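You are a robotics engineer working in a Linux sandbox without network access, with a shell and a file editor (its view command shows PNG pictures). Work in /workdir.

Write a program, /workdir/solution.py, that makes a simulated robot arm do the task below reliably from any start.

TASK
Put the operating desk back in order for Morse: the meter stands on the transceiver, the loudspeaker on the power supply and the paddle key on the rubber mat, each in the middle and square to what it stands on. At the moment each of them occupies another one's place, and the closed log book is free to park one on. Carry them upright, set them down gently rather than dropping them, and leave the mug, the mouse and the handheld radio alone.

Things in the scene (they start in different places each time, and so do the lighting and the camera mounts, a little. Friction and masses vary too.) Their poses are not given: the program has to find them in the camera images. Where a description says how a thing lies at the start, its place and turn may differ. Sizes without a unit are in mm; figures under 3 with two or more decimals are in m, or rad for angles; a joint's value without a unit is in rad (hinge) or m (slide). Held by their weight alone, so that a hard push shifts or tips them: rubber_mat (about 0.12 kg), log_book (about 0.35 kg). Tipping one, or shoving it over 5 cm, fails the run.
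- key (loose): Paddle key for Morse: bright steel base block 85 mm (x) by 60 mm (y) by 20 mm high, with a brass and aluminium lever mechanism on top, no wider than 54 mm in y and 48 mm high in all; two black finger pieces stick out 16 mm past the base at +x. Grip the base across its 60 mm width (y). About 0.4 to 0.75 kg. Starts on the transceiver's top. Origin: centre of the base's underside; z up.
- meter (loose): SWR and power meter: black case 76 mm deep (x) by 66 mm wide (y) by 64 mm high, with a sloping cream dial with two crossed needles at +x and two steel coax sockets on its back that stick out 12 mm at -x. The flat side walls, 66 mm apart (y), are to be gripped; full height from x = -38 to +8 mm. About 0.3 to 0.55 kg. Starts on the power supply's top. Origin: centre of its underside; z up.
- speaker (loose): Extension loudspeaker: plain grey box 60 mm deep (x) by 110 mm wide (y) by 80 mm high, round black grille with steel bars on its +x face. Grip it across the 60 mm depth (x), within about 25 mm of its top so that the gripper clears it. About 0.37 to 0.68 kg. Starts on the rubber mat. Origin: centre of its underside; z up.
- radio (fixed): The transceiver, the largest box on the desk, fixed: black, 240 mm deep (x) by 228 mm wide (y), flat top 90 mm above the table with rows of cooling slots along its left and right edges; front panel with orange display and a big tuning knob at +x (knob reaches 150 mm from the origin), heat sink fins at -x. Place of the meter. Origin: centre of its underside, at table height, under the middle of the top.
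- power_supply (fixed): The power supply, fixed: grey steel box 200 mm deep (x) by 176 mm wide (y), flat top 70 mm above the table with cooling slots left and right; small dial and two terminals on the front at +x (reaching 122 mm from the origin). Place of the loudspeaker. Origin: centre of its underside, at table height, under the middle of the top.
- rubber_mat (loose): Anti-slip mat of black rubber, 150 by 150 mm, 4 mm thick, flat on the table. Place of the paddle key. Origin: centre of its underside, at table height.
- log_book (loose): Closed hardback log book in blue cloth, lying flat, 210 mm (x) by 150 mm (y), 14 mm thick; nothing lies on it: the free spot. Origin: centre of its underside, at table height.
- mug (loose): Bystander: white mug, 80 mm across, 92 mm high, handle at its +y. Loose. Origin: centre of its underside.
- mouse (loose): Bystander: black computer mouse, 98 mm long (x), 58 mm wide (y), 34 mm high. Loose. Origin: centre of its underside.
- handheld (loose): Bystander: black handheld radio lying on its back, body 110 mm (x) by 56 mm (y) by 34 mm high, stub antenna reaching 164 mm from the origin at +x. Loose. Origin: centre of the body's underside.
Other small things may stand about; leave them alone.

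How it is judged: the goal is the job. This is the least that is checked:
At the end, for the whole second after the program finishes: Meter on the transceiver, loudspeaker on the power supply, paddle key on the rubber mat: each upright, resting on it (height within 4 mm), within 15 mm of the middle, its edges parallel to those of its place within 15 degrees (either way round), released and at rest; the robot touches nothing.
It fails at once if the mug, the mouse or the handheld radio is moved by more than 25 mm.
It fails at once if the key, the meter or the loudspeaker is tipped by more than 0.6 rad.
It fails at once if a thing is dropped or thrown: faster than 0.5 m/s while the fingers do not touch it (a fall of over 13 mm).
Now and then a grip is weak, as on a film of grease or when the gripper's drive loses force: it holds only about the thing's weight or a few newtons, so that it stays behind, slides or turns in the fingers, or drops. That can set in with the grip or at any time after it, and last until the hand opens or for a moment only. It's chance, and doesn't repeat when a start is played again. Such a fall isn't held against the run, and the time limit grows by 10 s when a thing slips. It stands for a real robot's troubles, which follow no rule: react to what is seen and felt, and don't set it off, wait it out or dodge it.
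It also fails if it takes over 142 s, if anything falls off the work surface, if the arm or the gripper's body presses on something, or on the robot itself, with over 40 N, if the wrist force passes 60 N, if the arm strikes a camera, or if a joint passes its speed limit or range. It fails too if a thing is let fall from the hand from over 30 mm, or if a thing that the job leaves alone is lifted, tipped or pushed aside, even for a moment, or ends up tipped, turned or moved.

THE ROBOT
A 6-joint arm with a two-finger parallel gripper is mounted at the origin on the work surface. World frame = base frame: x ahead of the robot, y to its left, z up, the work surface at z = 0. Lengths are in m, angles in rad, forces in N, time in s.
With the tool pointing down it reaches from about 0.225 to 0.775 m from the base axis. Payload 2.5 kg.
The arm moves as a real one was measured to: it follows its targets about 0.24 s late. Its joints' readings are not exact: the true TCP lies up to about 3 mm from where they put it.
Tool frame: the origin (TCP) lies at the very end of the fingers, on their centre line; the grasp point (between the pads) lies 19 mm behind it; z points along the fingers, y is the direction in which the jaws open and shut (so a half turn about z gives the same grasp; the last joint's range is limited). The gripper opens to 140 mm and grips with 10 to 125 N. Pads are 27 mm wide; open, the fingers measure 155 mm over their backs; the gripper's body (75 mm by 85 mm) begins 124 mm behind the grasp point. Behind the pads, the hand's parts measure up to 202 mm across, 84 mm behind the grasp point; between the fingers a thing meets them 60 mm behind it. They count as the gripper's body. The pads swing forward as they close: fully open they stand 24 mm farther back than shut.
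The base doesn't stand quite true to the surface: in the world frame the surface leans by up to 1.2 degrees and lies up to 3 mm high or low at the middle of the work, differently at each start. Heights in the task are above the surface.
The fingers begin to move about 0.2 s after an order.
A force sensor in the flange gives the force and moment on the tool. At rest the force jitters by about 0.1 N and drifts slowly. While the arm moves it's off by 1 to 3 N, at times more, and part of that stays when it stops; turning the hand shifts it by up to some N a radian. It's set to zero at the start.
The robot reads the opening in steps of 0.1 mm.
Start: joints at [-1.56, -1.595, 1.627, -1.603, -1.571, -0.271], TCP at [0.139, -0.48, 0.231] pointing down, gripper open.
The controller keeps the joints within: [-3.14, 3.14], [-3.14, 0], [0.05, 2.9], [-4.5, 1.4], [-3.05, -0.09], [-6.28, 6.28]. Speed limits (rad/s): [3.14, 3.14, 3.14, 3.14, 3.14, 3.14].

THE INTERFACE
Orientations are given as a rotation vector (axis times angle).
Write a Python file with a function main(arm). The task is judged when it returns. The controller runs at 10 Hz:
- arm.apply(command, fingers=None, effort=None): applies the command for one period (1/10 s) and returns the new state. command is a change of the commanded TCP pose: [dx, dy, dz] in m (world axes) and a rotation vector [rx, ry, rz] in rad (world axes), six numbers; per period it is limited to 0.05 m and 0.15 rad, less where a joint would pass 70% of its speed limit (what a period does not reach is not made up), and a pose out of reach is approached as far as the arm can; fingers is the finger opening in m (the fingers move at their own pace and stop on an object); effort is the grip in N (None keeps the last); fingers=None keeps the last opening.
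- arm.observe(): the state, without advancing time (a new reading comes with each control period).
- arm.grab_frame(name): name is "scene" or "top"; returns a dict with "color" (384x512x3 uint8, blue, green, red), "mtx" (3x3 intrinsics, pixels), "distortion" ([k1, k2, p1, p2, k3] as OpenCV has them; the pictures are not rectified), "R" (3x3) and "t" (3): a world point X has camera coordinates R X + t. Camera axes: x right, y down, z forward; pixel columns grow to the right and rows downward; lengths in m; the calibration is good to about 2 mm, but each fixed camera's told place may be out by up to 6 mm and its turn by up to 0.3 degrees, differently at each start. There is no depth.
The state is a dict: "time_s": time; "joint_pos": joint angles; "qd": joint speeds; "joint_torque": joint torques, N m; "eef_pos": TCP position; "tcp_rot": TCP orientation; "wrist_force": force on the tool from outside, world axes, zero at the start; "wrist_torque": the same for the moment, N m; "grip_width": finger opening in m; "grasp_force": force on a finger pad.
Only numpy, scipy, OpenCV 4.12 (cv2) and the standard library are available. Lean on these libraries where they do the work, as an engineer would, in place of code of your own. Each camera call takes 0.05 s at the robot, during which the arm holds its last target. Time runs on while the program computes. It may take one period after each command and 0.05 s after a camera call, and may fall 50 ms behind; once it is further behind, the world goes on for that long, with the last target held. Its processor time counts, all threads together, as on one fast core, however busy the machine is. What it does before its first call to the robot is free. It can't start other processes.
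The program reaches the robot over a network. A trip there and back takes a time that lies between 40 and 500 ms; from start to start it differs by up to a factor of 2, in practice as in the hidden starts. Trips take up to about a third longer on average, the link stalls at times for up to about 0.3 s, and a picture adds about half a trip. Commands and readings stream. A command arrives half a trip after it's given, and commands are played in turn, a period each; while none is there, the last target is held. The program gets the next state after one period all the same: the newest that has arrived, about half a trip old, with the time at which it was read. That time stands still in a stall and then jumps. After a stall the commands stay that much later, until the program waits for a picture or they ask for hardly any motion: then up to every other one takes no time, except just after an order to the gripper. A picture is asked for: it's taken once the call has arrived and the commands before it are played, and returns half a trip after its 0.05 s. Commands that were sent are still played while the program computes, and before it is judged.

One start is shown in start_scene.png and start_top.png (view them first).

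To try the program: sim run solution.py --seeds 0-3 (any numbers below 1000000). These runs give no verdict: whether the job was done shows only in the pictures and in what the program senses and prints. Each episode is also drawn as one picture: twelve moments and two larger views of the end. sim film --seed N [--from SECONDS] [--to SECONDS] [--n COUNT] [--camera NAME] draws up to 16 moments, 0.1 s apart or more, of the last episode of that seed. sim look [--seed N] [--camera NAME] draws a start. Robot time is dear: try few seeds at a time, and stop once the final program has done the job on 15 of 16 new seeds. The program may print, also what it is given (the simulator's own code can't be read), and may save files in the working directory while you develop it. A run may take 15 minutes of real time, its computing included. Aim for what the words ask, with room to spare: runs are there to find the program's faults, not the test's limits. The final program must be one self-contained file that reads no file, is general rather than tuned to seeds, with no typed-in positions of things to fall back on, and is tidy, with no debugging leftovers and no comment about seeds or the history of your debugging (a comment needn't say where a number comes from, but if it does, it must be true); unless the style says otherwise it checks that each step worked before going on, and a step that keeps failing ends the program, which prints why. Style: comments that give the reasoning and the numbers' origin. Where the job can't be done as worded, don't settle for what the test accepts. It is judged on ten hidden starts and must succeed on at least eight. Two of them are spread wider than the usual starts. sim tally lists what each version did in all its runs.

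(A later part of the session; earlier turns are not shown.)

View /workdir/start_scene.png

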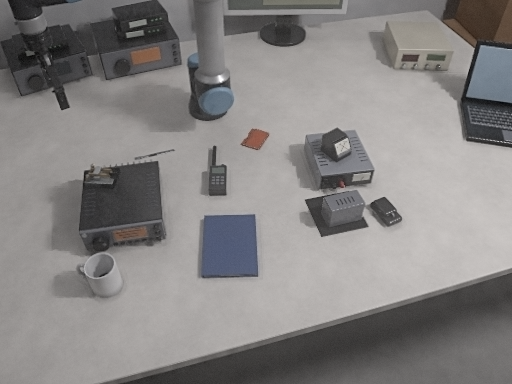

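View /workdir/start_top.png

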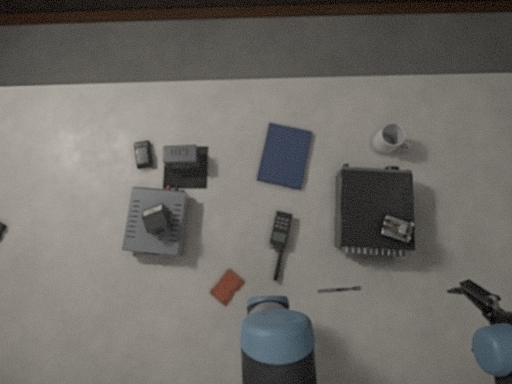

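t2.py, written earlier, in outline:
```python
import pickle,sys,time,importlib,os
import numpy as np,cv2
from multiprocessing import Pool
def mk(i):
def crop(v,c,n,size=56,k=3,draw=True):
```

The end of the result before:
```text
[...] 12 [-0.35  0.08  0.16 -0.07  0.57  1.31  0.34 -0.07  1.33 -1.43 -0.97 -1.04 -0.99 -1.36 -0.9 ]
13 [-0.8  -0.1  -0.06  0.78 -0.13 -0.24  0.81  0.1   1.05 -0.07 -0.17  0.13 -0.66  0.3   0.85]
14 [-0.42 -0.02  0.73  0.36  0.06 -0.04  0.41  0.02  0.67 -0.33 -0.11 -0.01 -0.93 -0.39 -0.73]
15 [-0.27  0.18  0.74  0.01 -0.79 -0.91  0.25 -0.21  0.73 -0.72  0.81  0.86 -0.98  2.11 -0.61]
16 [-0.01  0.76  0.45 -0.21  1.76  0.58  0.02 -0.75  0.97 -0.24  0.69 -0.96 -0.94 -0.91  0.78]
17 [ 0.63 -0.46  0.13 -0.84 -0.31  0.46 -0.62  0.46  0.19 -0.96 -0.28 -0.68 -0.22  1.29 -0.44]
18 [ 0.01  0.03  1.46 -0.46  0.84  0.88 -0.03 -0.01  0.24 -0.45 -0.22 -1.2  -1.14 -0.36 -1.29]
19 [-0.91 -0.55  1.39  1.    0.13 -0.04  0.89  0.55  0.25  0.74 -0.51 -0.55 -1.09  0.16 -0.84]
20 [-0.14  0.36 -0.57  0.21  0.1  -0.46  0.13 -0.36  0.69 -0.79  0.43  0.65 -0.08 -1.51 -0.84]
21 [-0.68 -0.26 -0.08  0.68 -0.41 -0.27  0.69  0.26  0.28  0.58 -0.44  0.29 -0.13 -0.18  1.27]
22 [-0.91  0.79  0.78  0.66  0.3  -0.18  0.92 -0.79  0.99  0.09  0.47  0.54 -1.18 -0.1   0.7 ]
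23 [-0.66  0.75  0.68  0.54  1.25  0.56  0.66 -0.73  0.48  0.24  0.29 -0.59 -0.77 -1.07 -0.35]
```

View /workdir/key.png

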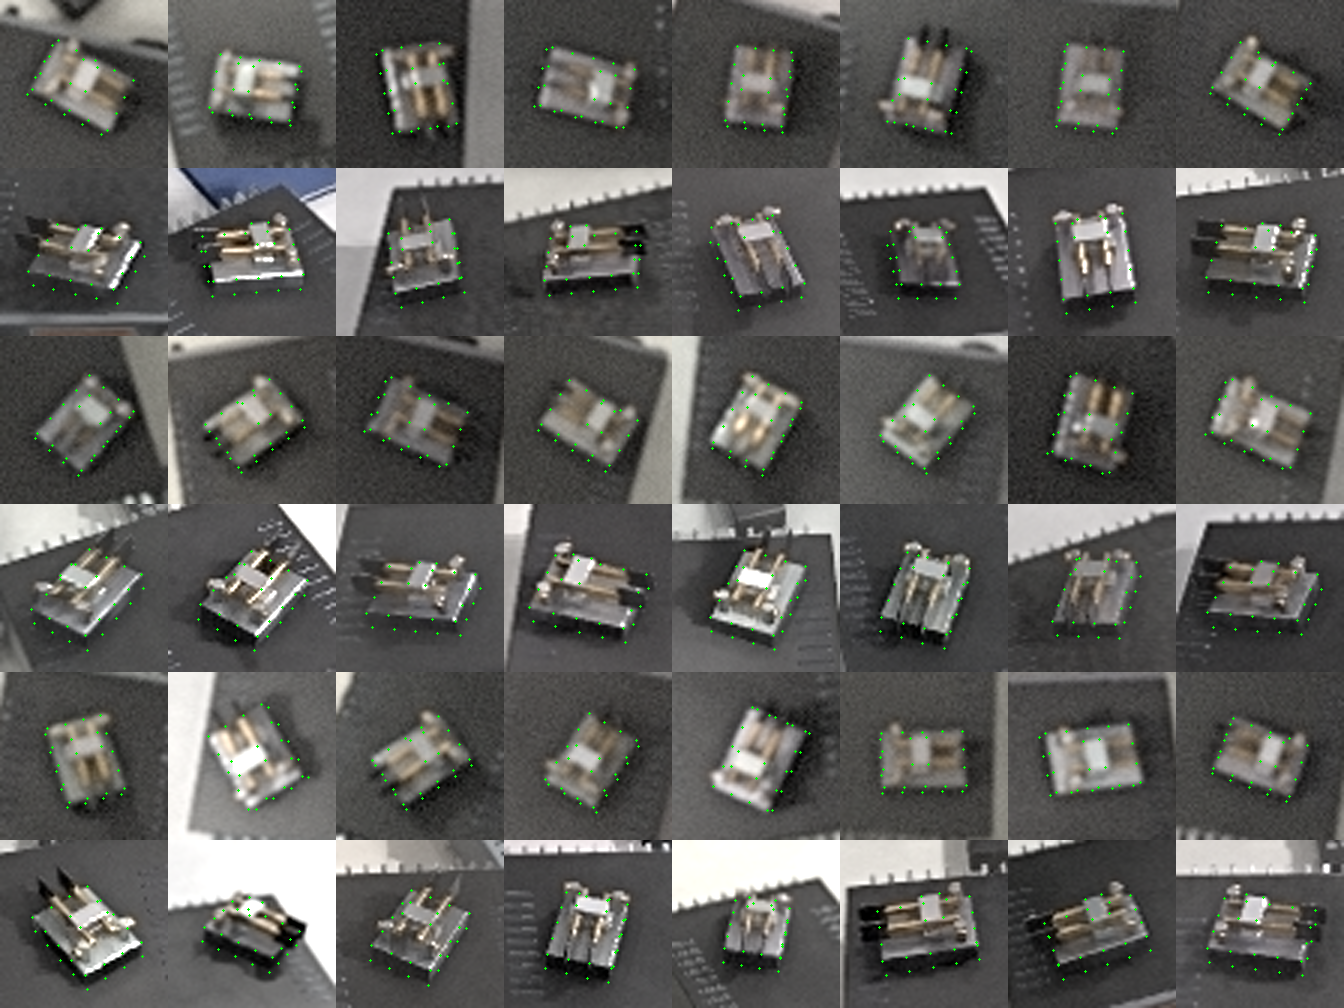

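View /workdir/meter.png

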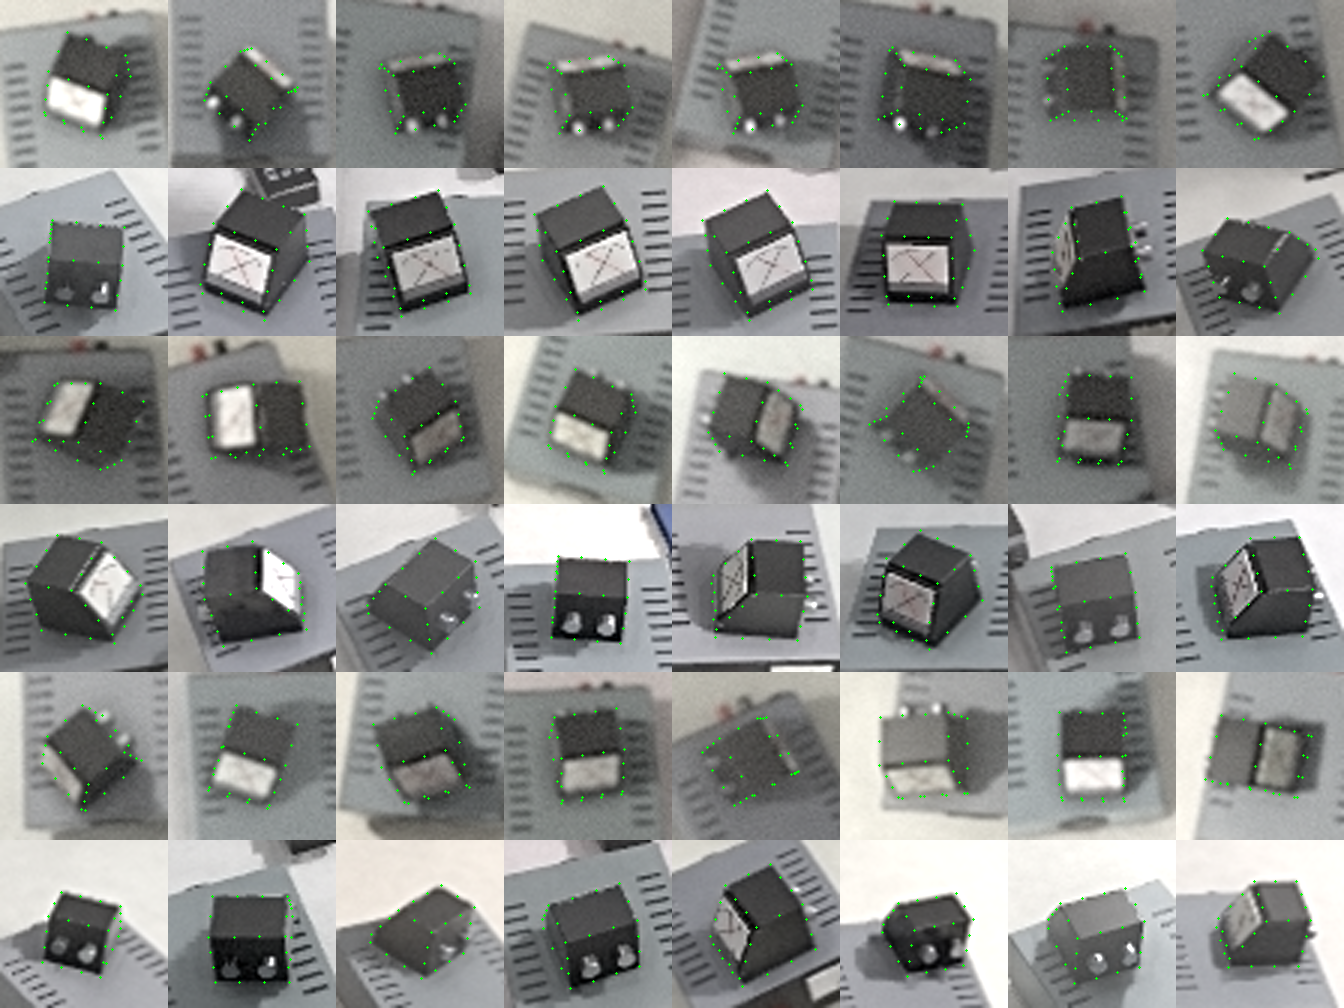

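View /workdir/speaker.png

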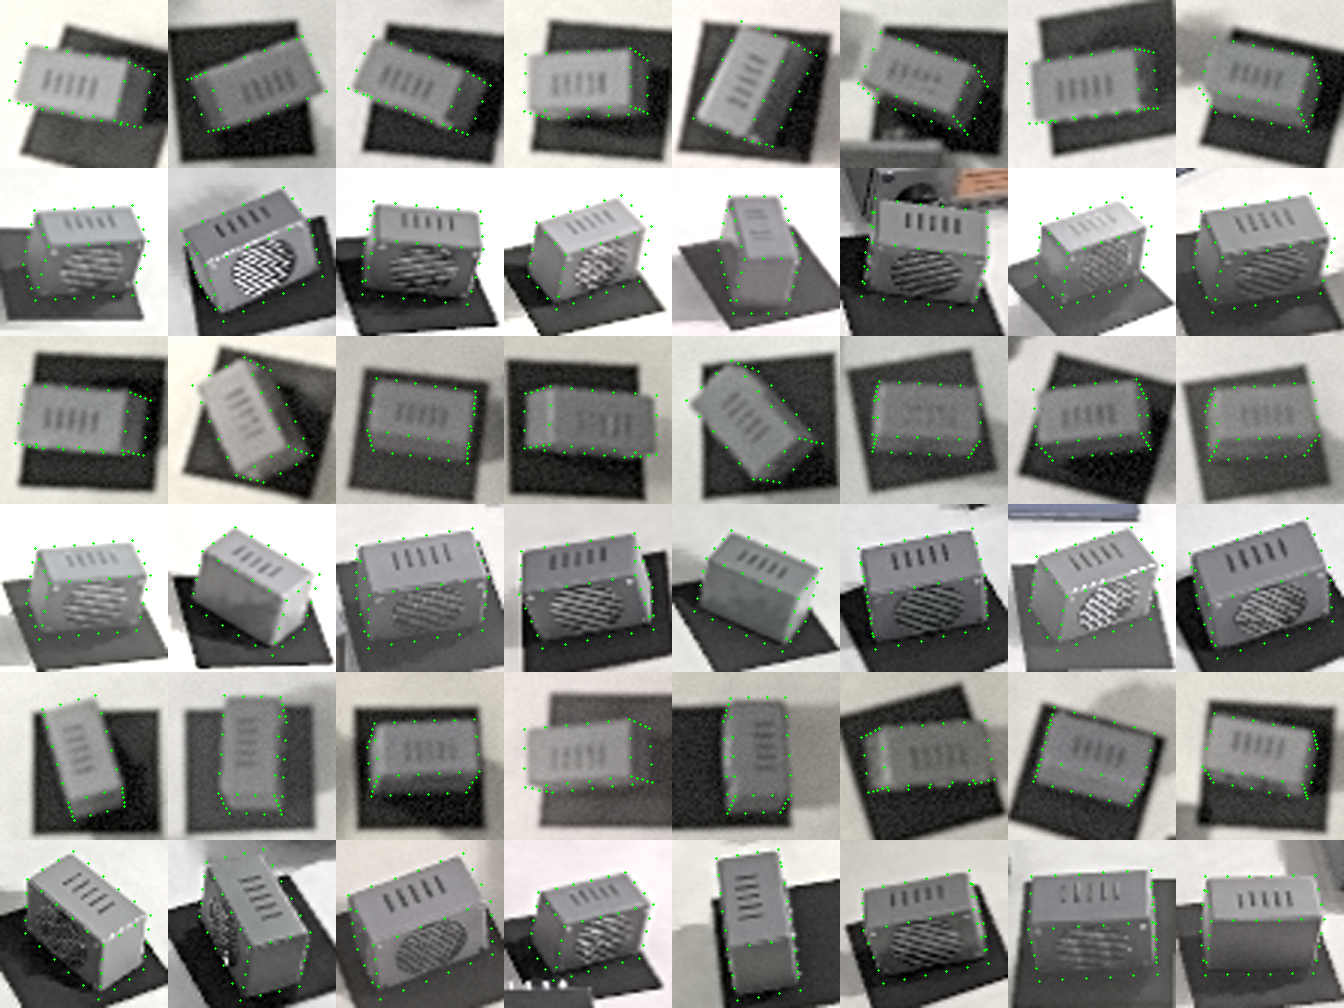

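```bash
cd /workdir; cat > t3.py <<'E'
from t2 import *
from collections import defaultdict
np.set_printoptions(precision=1,suppress=True,linewidth=200)
F=pickle.load(open('fits.pkl','rb'))
for n,S in V.SHAPES.items():
    rows=defaultdict(list)
    for v in F:
        for ci,c in enumerate(v.cameras):
            p,nr,found,w=V.measure_edges(c,n,v.poses,2)[:4]
            f=lambda q:(c.project(V.placed(q,v.poses[n]))*nr).sum(1)
            J=np.stack([(f(p+1e-3*e)-f(p)) for e in np.eye(3)],1); r=found-f(p)
            for k in range(len(p)):
                e=S.ends[np.argmin(np.linalg.norm(S.ends.mean(1)-p[k],axis=1))]; d=e[1]-e[0]; d/=np.linalg.norm(d)
                d*=np.sign(d[abs(d).argmax()]); o=e[0]-d*(e[0]@d)
                rows[(tuple(np.round(d,1)+0.),tuple(np.round(o*1000)+0.))].append((*J[k],r[k],w[k],ci))
    print(n)
    for k,a in rows.items():
        a=np.array(a); x=np.zeros(3)
        if len(a)<15: continue
        for _ in range(8):
            w=np.sqrt(a[:,4]/(1+((a[:,3]-a[:,:3]@x)/.5)**2)); x=np.linalg.lstsq(np.vstack([a[:,:3]*w[:,None],.3*np.eye(3)]),np.r_[a[:,3]*w,0,0,0],rcond=None)[0]
        print('  ',np.array(k[0]),np.array(k[1]),len(a),'off',x,'mad %.2f w %.2f'%(np.median(abs(a[:,3]-a[:,:3]@x)),a[:,4].mean()))
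def face(n,o,a,b,ha,hb,nrm,res=.4):
    out=[]
    for ci in(0,1):
        L=[]
        for v in F:
            c=v.cameras[ci]; A,B=np.meshgrid(np.arange(-ha,ha,res),np.arange(-hb,hb,res),indexing='ij')
            P=V.placed((np.array(o)+A[...,None]*a+B[...,None]*b)*1e-3,v.poses[n]); d=c.eye-P[0,0]; d/=np.linalg.norm(d)
            if d@(V.rot_z(v.poses[n][3])@nrm)>.4: L.append(c.sample(c.project(P)))
        im=np.clip(np.mean(L,0)*1.6,0,255).astype(np.uint8) if L else np.zeros(A.shape+(3,),np.uint8)
        s=int(10/res); im[::s,::s]=(0,0,255); im[int(ha/res)-1:int(ha/res)+2,int(hb/res)-1:int(hb/res)+2]=(0,255,0); out.append(im)
    return np.vstack(out)
X,Y,Z=np.eye(3); sl=np.array([30,0,-52])/60.
cv2.imwrite('a.png',np.hstack([face('key',(0,0,46),X,Y,70,50,Z),face('key',(0,0,34),X,Y,70,50,Z),face('key',(0,0,20),X,Y,70,50,Z),face('meter',(23,0,38),sl,Y,70,50,np.cross(sl,Y)),face('meter',(0,33,32),-Z,X,70,50,Y),face('speaker',(0,0,80),Y,X,70,50,Z)]))
cv2.imwrite('b.png',np.hstack([face('supply',(0,0,70),X,Y,140,140,Z,.625),face('radio',(0,0,90),X,Y,140,140,Z,.625),face('mat',(0,0,4),X,Y,140,140,Z,.625)]))
E
python3 t3.py
```

View /workdir/a.png

View /workdir/b.png

```text
radio
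   [0. 1. 0.] [-120.    0.   90.] 480 off [-0.9  0.  -0.9] mad 0.16 w 0.91
   [1. 0. 0.] [   0. -114.   90.] 528 off [ 0.   0.5 -0.8] mad 0.15 w 0.82
   [0. 1. 0.] [120.   0.  90.] 480 off [0.4 0.  0.3] mad 0.11 w 0.91
   [1. 0. 0.] [  0. 114.  90.] 528 off [-0.  -0.7  1. ] mad 0.13 w 0.85
supply
   [0. 1. 0.] [-100.    0.   70.] 347 off [-0.2  0.   0.2] mad 0.27 w 0.72
   [1. 0. 0.] [  0. -88.  70.] 427 off [-0.   0.9  0.4] mad 0.31 w 0.64
   [0. 1. 0.] [100.   0.  70.] 381 off [0.9 0.  1.3] mad 0.18 w 0.89
   [1. 0. 0.] [ 0. 88. 70.] 414 off [-0.  -0.7 -0.1] mad 0.20 w 0.68
   [0. 0. 1.] [100. -88.   0.] 84 off [0.2 2.2 0. ] mad 0.40 w 0.18
   [0. 0. 1.] [-100.   88.    0.] 37 off [-0.2 -0.8  0. ] mad 0.29 w 0.12
   [0. 0. 1.] [-100.  -88.    0.] 77 off [0. 1. 0.] mad 0.42 w 0.15
   [0. 0. 1.] [100.  88.   0.] 104 off [-0.9 -2.   0. ] mad 0.31 w 0.16
mat
   [0. 1. 0.] [-75.   0.   4.] 200 off [0.7 0.  1.5] mad 0.11 w 0.90
   [1. 0. 0.] [  0. -75.   4.] 320 off [-0.   0.8 -1.5] mad 0.17 w 0.81
   [0. 1. 0.] [75.  0.  4.] 321 off [-1.5 -0.  -2.3] mad 0.11 w 0.91
   [1. 0. 0.] [ 0. 75.  4.] 243 off [-0.  -0.8  0.4] mad 0.18 w 0.83
book
   [0. 1. 0.] [-105.    0.   14.] 336 off [-0.7 -0.  -1. ] mad 0.15 w 0.84
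   [1. 0. 0.] [  0. -75.  14.] 479 off [-0.  -1.1  1. ] mad 0.29 w 0.71
   [0. 1. 0.] [105.   0.  14.] 332 off [ 0.2 -0.  -0.1] mad 0.16 w 0.82
   [1. 0. 0.] [ 0. 75. 14.] 480 off [-0.   0.8 -0.6] mad 0.17 w 0.78
key
   [0. 1. 0.] [-42.   0.  20.] 136 off [-0.8  0.   0.8] mad 0.17 w 0.85
   [1. 0. 0.] [  0. -30.  20.] 181 off [-0.  -0.7  0.7] mad 0.20 w 0.89
   [0. 1. 0.] [42.  0. 20.] 144 off [0.2 0.  0.6] mad 0.23 w 0.81
   [1. 0. 0.] [ 0. 30. 20.] 184 off [-0.   0.6  0.8] mad 0.17 w 0.87
   [0. 1. 0.] [-42.   0.   0.] 66 off [ 1.3  0.  -0.1] mad 0.51 w 0.24
   [1. 0. 0.] [  0. -30.   0.] 104 off [0.  1.2 0.3] mad 0.77 w 0.24
   [0. 1. 0.] [-16.   0.  48.] 48 off [ 0.3 -0.  -1.8] mad 0.11 w 0.93
   [1. 0. 0.] [  0. -14.  48.] 48 off [-0.  -1.5 -1.6] mad 0.30 w 0.67
   [0. 1. 0.] [ 0.  0. 48.] 48 off [ 3.2  0.  -1.9] mad 0.14 w 0.93
   [1. 0. 0.] [ 0. 14. 48.] 48 off [-0.   1.3 -1.6] mad 0.22 w 0.61
   [1. 0. 0.] [ 0. 30.  0.] 84 off [ 0.  -0.7  0.1] mad 0.52 w 0.23
   [0. 1. 0.] [42.  0.  0.] 72 off [-1.1  0.   0.2] mad 0.48 w 0.23
speaker
   [0. 1. 0.] [-30.   0.  80.] 240 off [ 0.2 -0.   0.2] mad 0.26 w 0.85
   [1. 0. 0.] [  0. -55.  80.] 144 off [ 0.   1.2 -0.9] mad 0.36 w 0.72
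   [0. 1. 0.] [30.  0. 80.] 240 off [-0.3 -0.  -0.6] mad 0.28 w 0.85
   [1. 0. 0.] [ 0. 55. 80.] 144 off [ 0.  -1.2 -0.9] mad 0.52 w 0.69
   [0. 1. 0.] [30.  0.  0.] 95 off [-0.4  0.   1.2] mad 0.37 w 0.52
   [1. 0. 0.] [ 0. 55.  0.] 75 off [ 0.  -1.2  1. ] mad 0.31 w 0.52
   [0. 0. 1.] [ 30. -55.   0.] 89 off [-0.3  0.8 -0. ] mad 0.38 w 0.33
   [0. 0. 1.] [30. 55.  0.] 100 off [-0.5 -1.2  0. ] mad 0.34 w 0.33
   [0. 0. 1.] [-30.  55.   0.] 101 off [0.5 0.3 0. ] mad 0.44 w 0.30
   [0. 1. 0.] [-30.   0.   0.] 130 off [0.6 0.  3. ] mad 0.35 w 0.54
   [0. 0. 1.] [-30. -55.   0.] 123 off [-0.3  0.3  0. ] mad 0.43 w 0.35
   [1. 0. 0.] [  0. -55.   0.] 66 off [-0.   0.5  1.6] mad 0.47 w 0.48
meter
   [0. 0. 1.] [-38.  33.   0.] 100 off [-0.4 -0.5  0. ] mad 0.21 w 0.48
   [1. 0. 0.] [ 0. 33.  0.] 87 off [ 0.  -0.4  0.8] mad 0.26 w 0.84
   [-0.5  0.   0.9] [34. 33. 19.] 102 off [1.  0.1 0.6] mad 0.46 w 0.64
   [1. 0. 0.] [ 0. 33. 64.] 96 off [-0.  -0.7  0.2] mad 0.38 w 0.80
   [-0.5  0.   0.9] [ 34. -33.  19.] 99 off [0.9 0.3 0.5] mad 0.44 w 0.64
   [1. 0. 0.] [  0. -33.  64.] 96 off [-0.   0.5 -0.8] mad 0.28 w 0.84
   [0. 1. 0.] [38.  0.  0.] 81 off [-0.5  0.   1.7] mad 0.33 w 0.78
   [0. 1. 0.] [38.  0. 12.] 111 off [ 1.  -0.  -1.2] mad 0.58 w 0.76
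   [0. 1. 0.] [ 8.  0. 64.] 144 off [ 0.2 -0.   0.4] mad 0.51 w 0.90
   [0. 1. 0.] [-38.   0.  64.] 144 off [-0.5  0.  -0.1] mad 0.29 w 0.80
   [0. 0. 1.] [38. 33.  0.] 21 off [-0.6 -0.8 -0. ] mad 0.39 w 0.38
   [0. 0. 1.] [-38. -33.   0.] 100 off [ 0.4  0.5 -0. ] mad 0.21 w 0.50
   [0. 1. 0.] [-38.   0.   0.] 63 off [-0.4 -0.   0.5] mad 0.37 w 0.80
   [1. 0. 0.] [  0. -33.   0.] 57 off [0.  0.7 0.2] mad 0.34 w 0.78
   [0. 0. 1.] [ 38. -33.   0.] 15 off [-1.1  0.6 -0. ] mad 0.43 w 0.37
```

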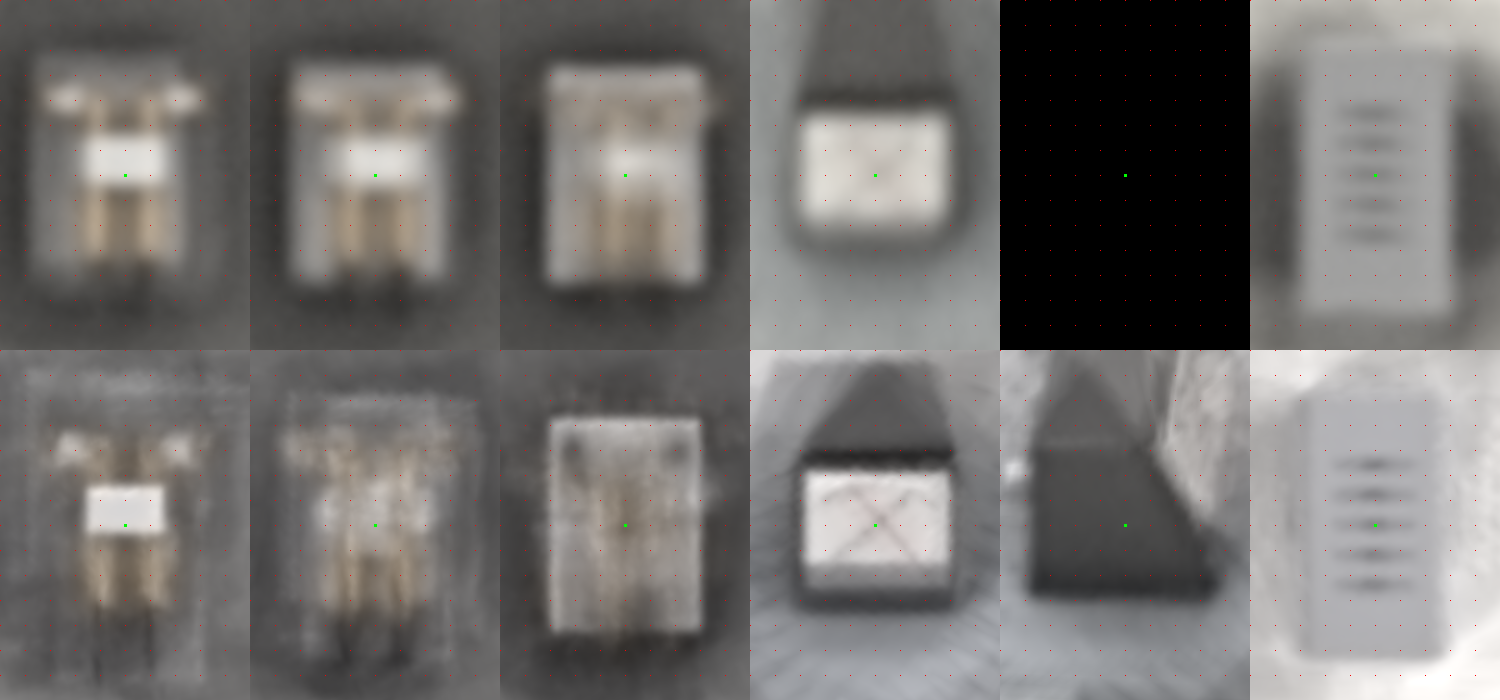

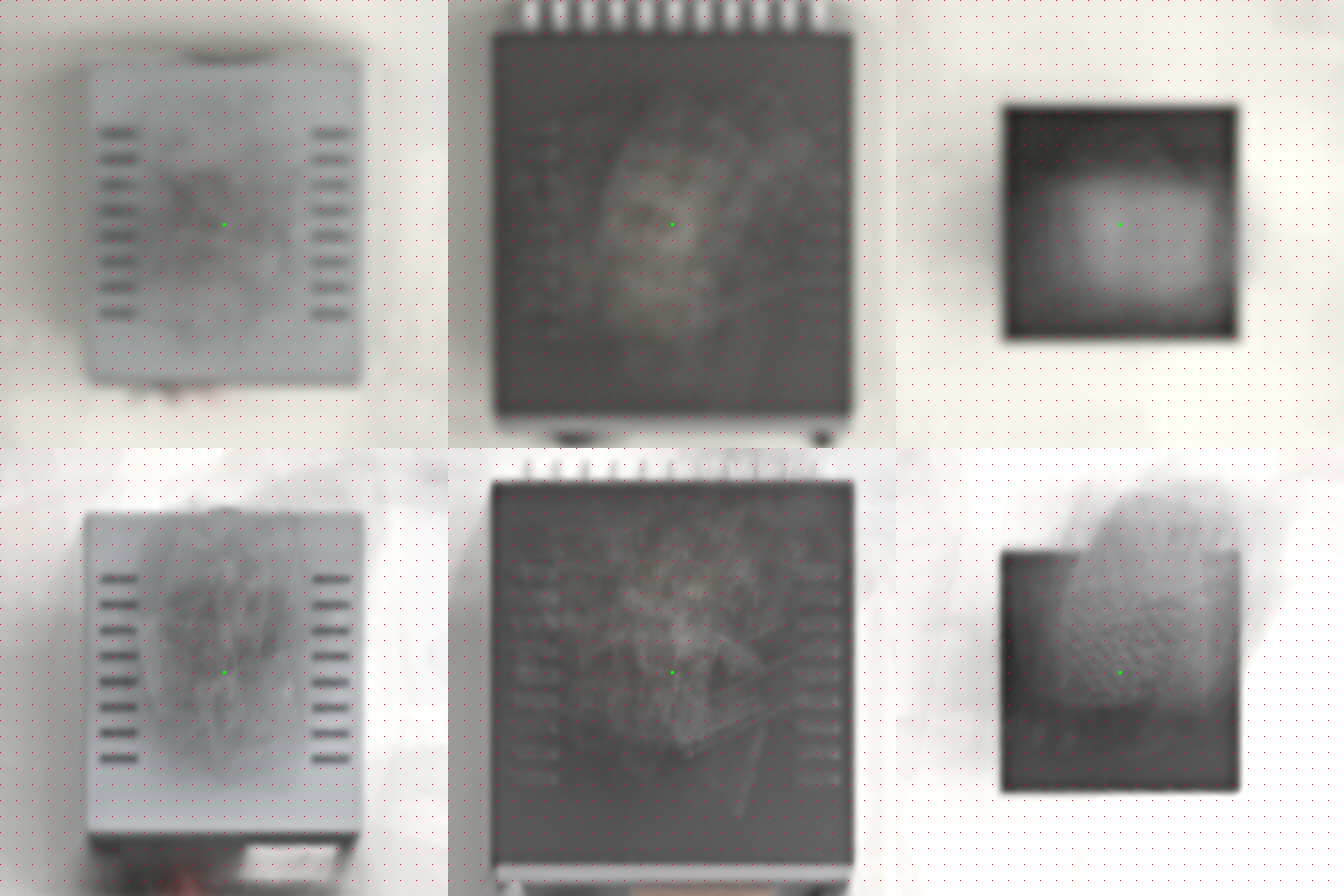

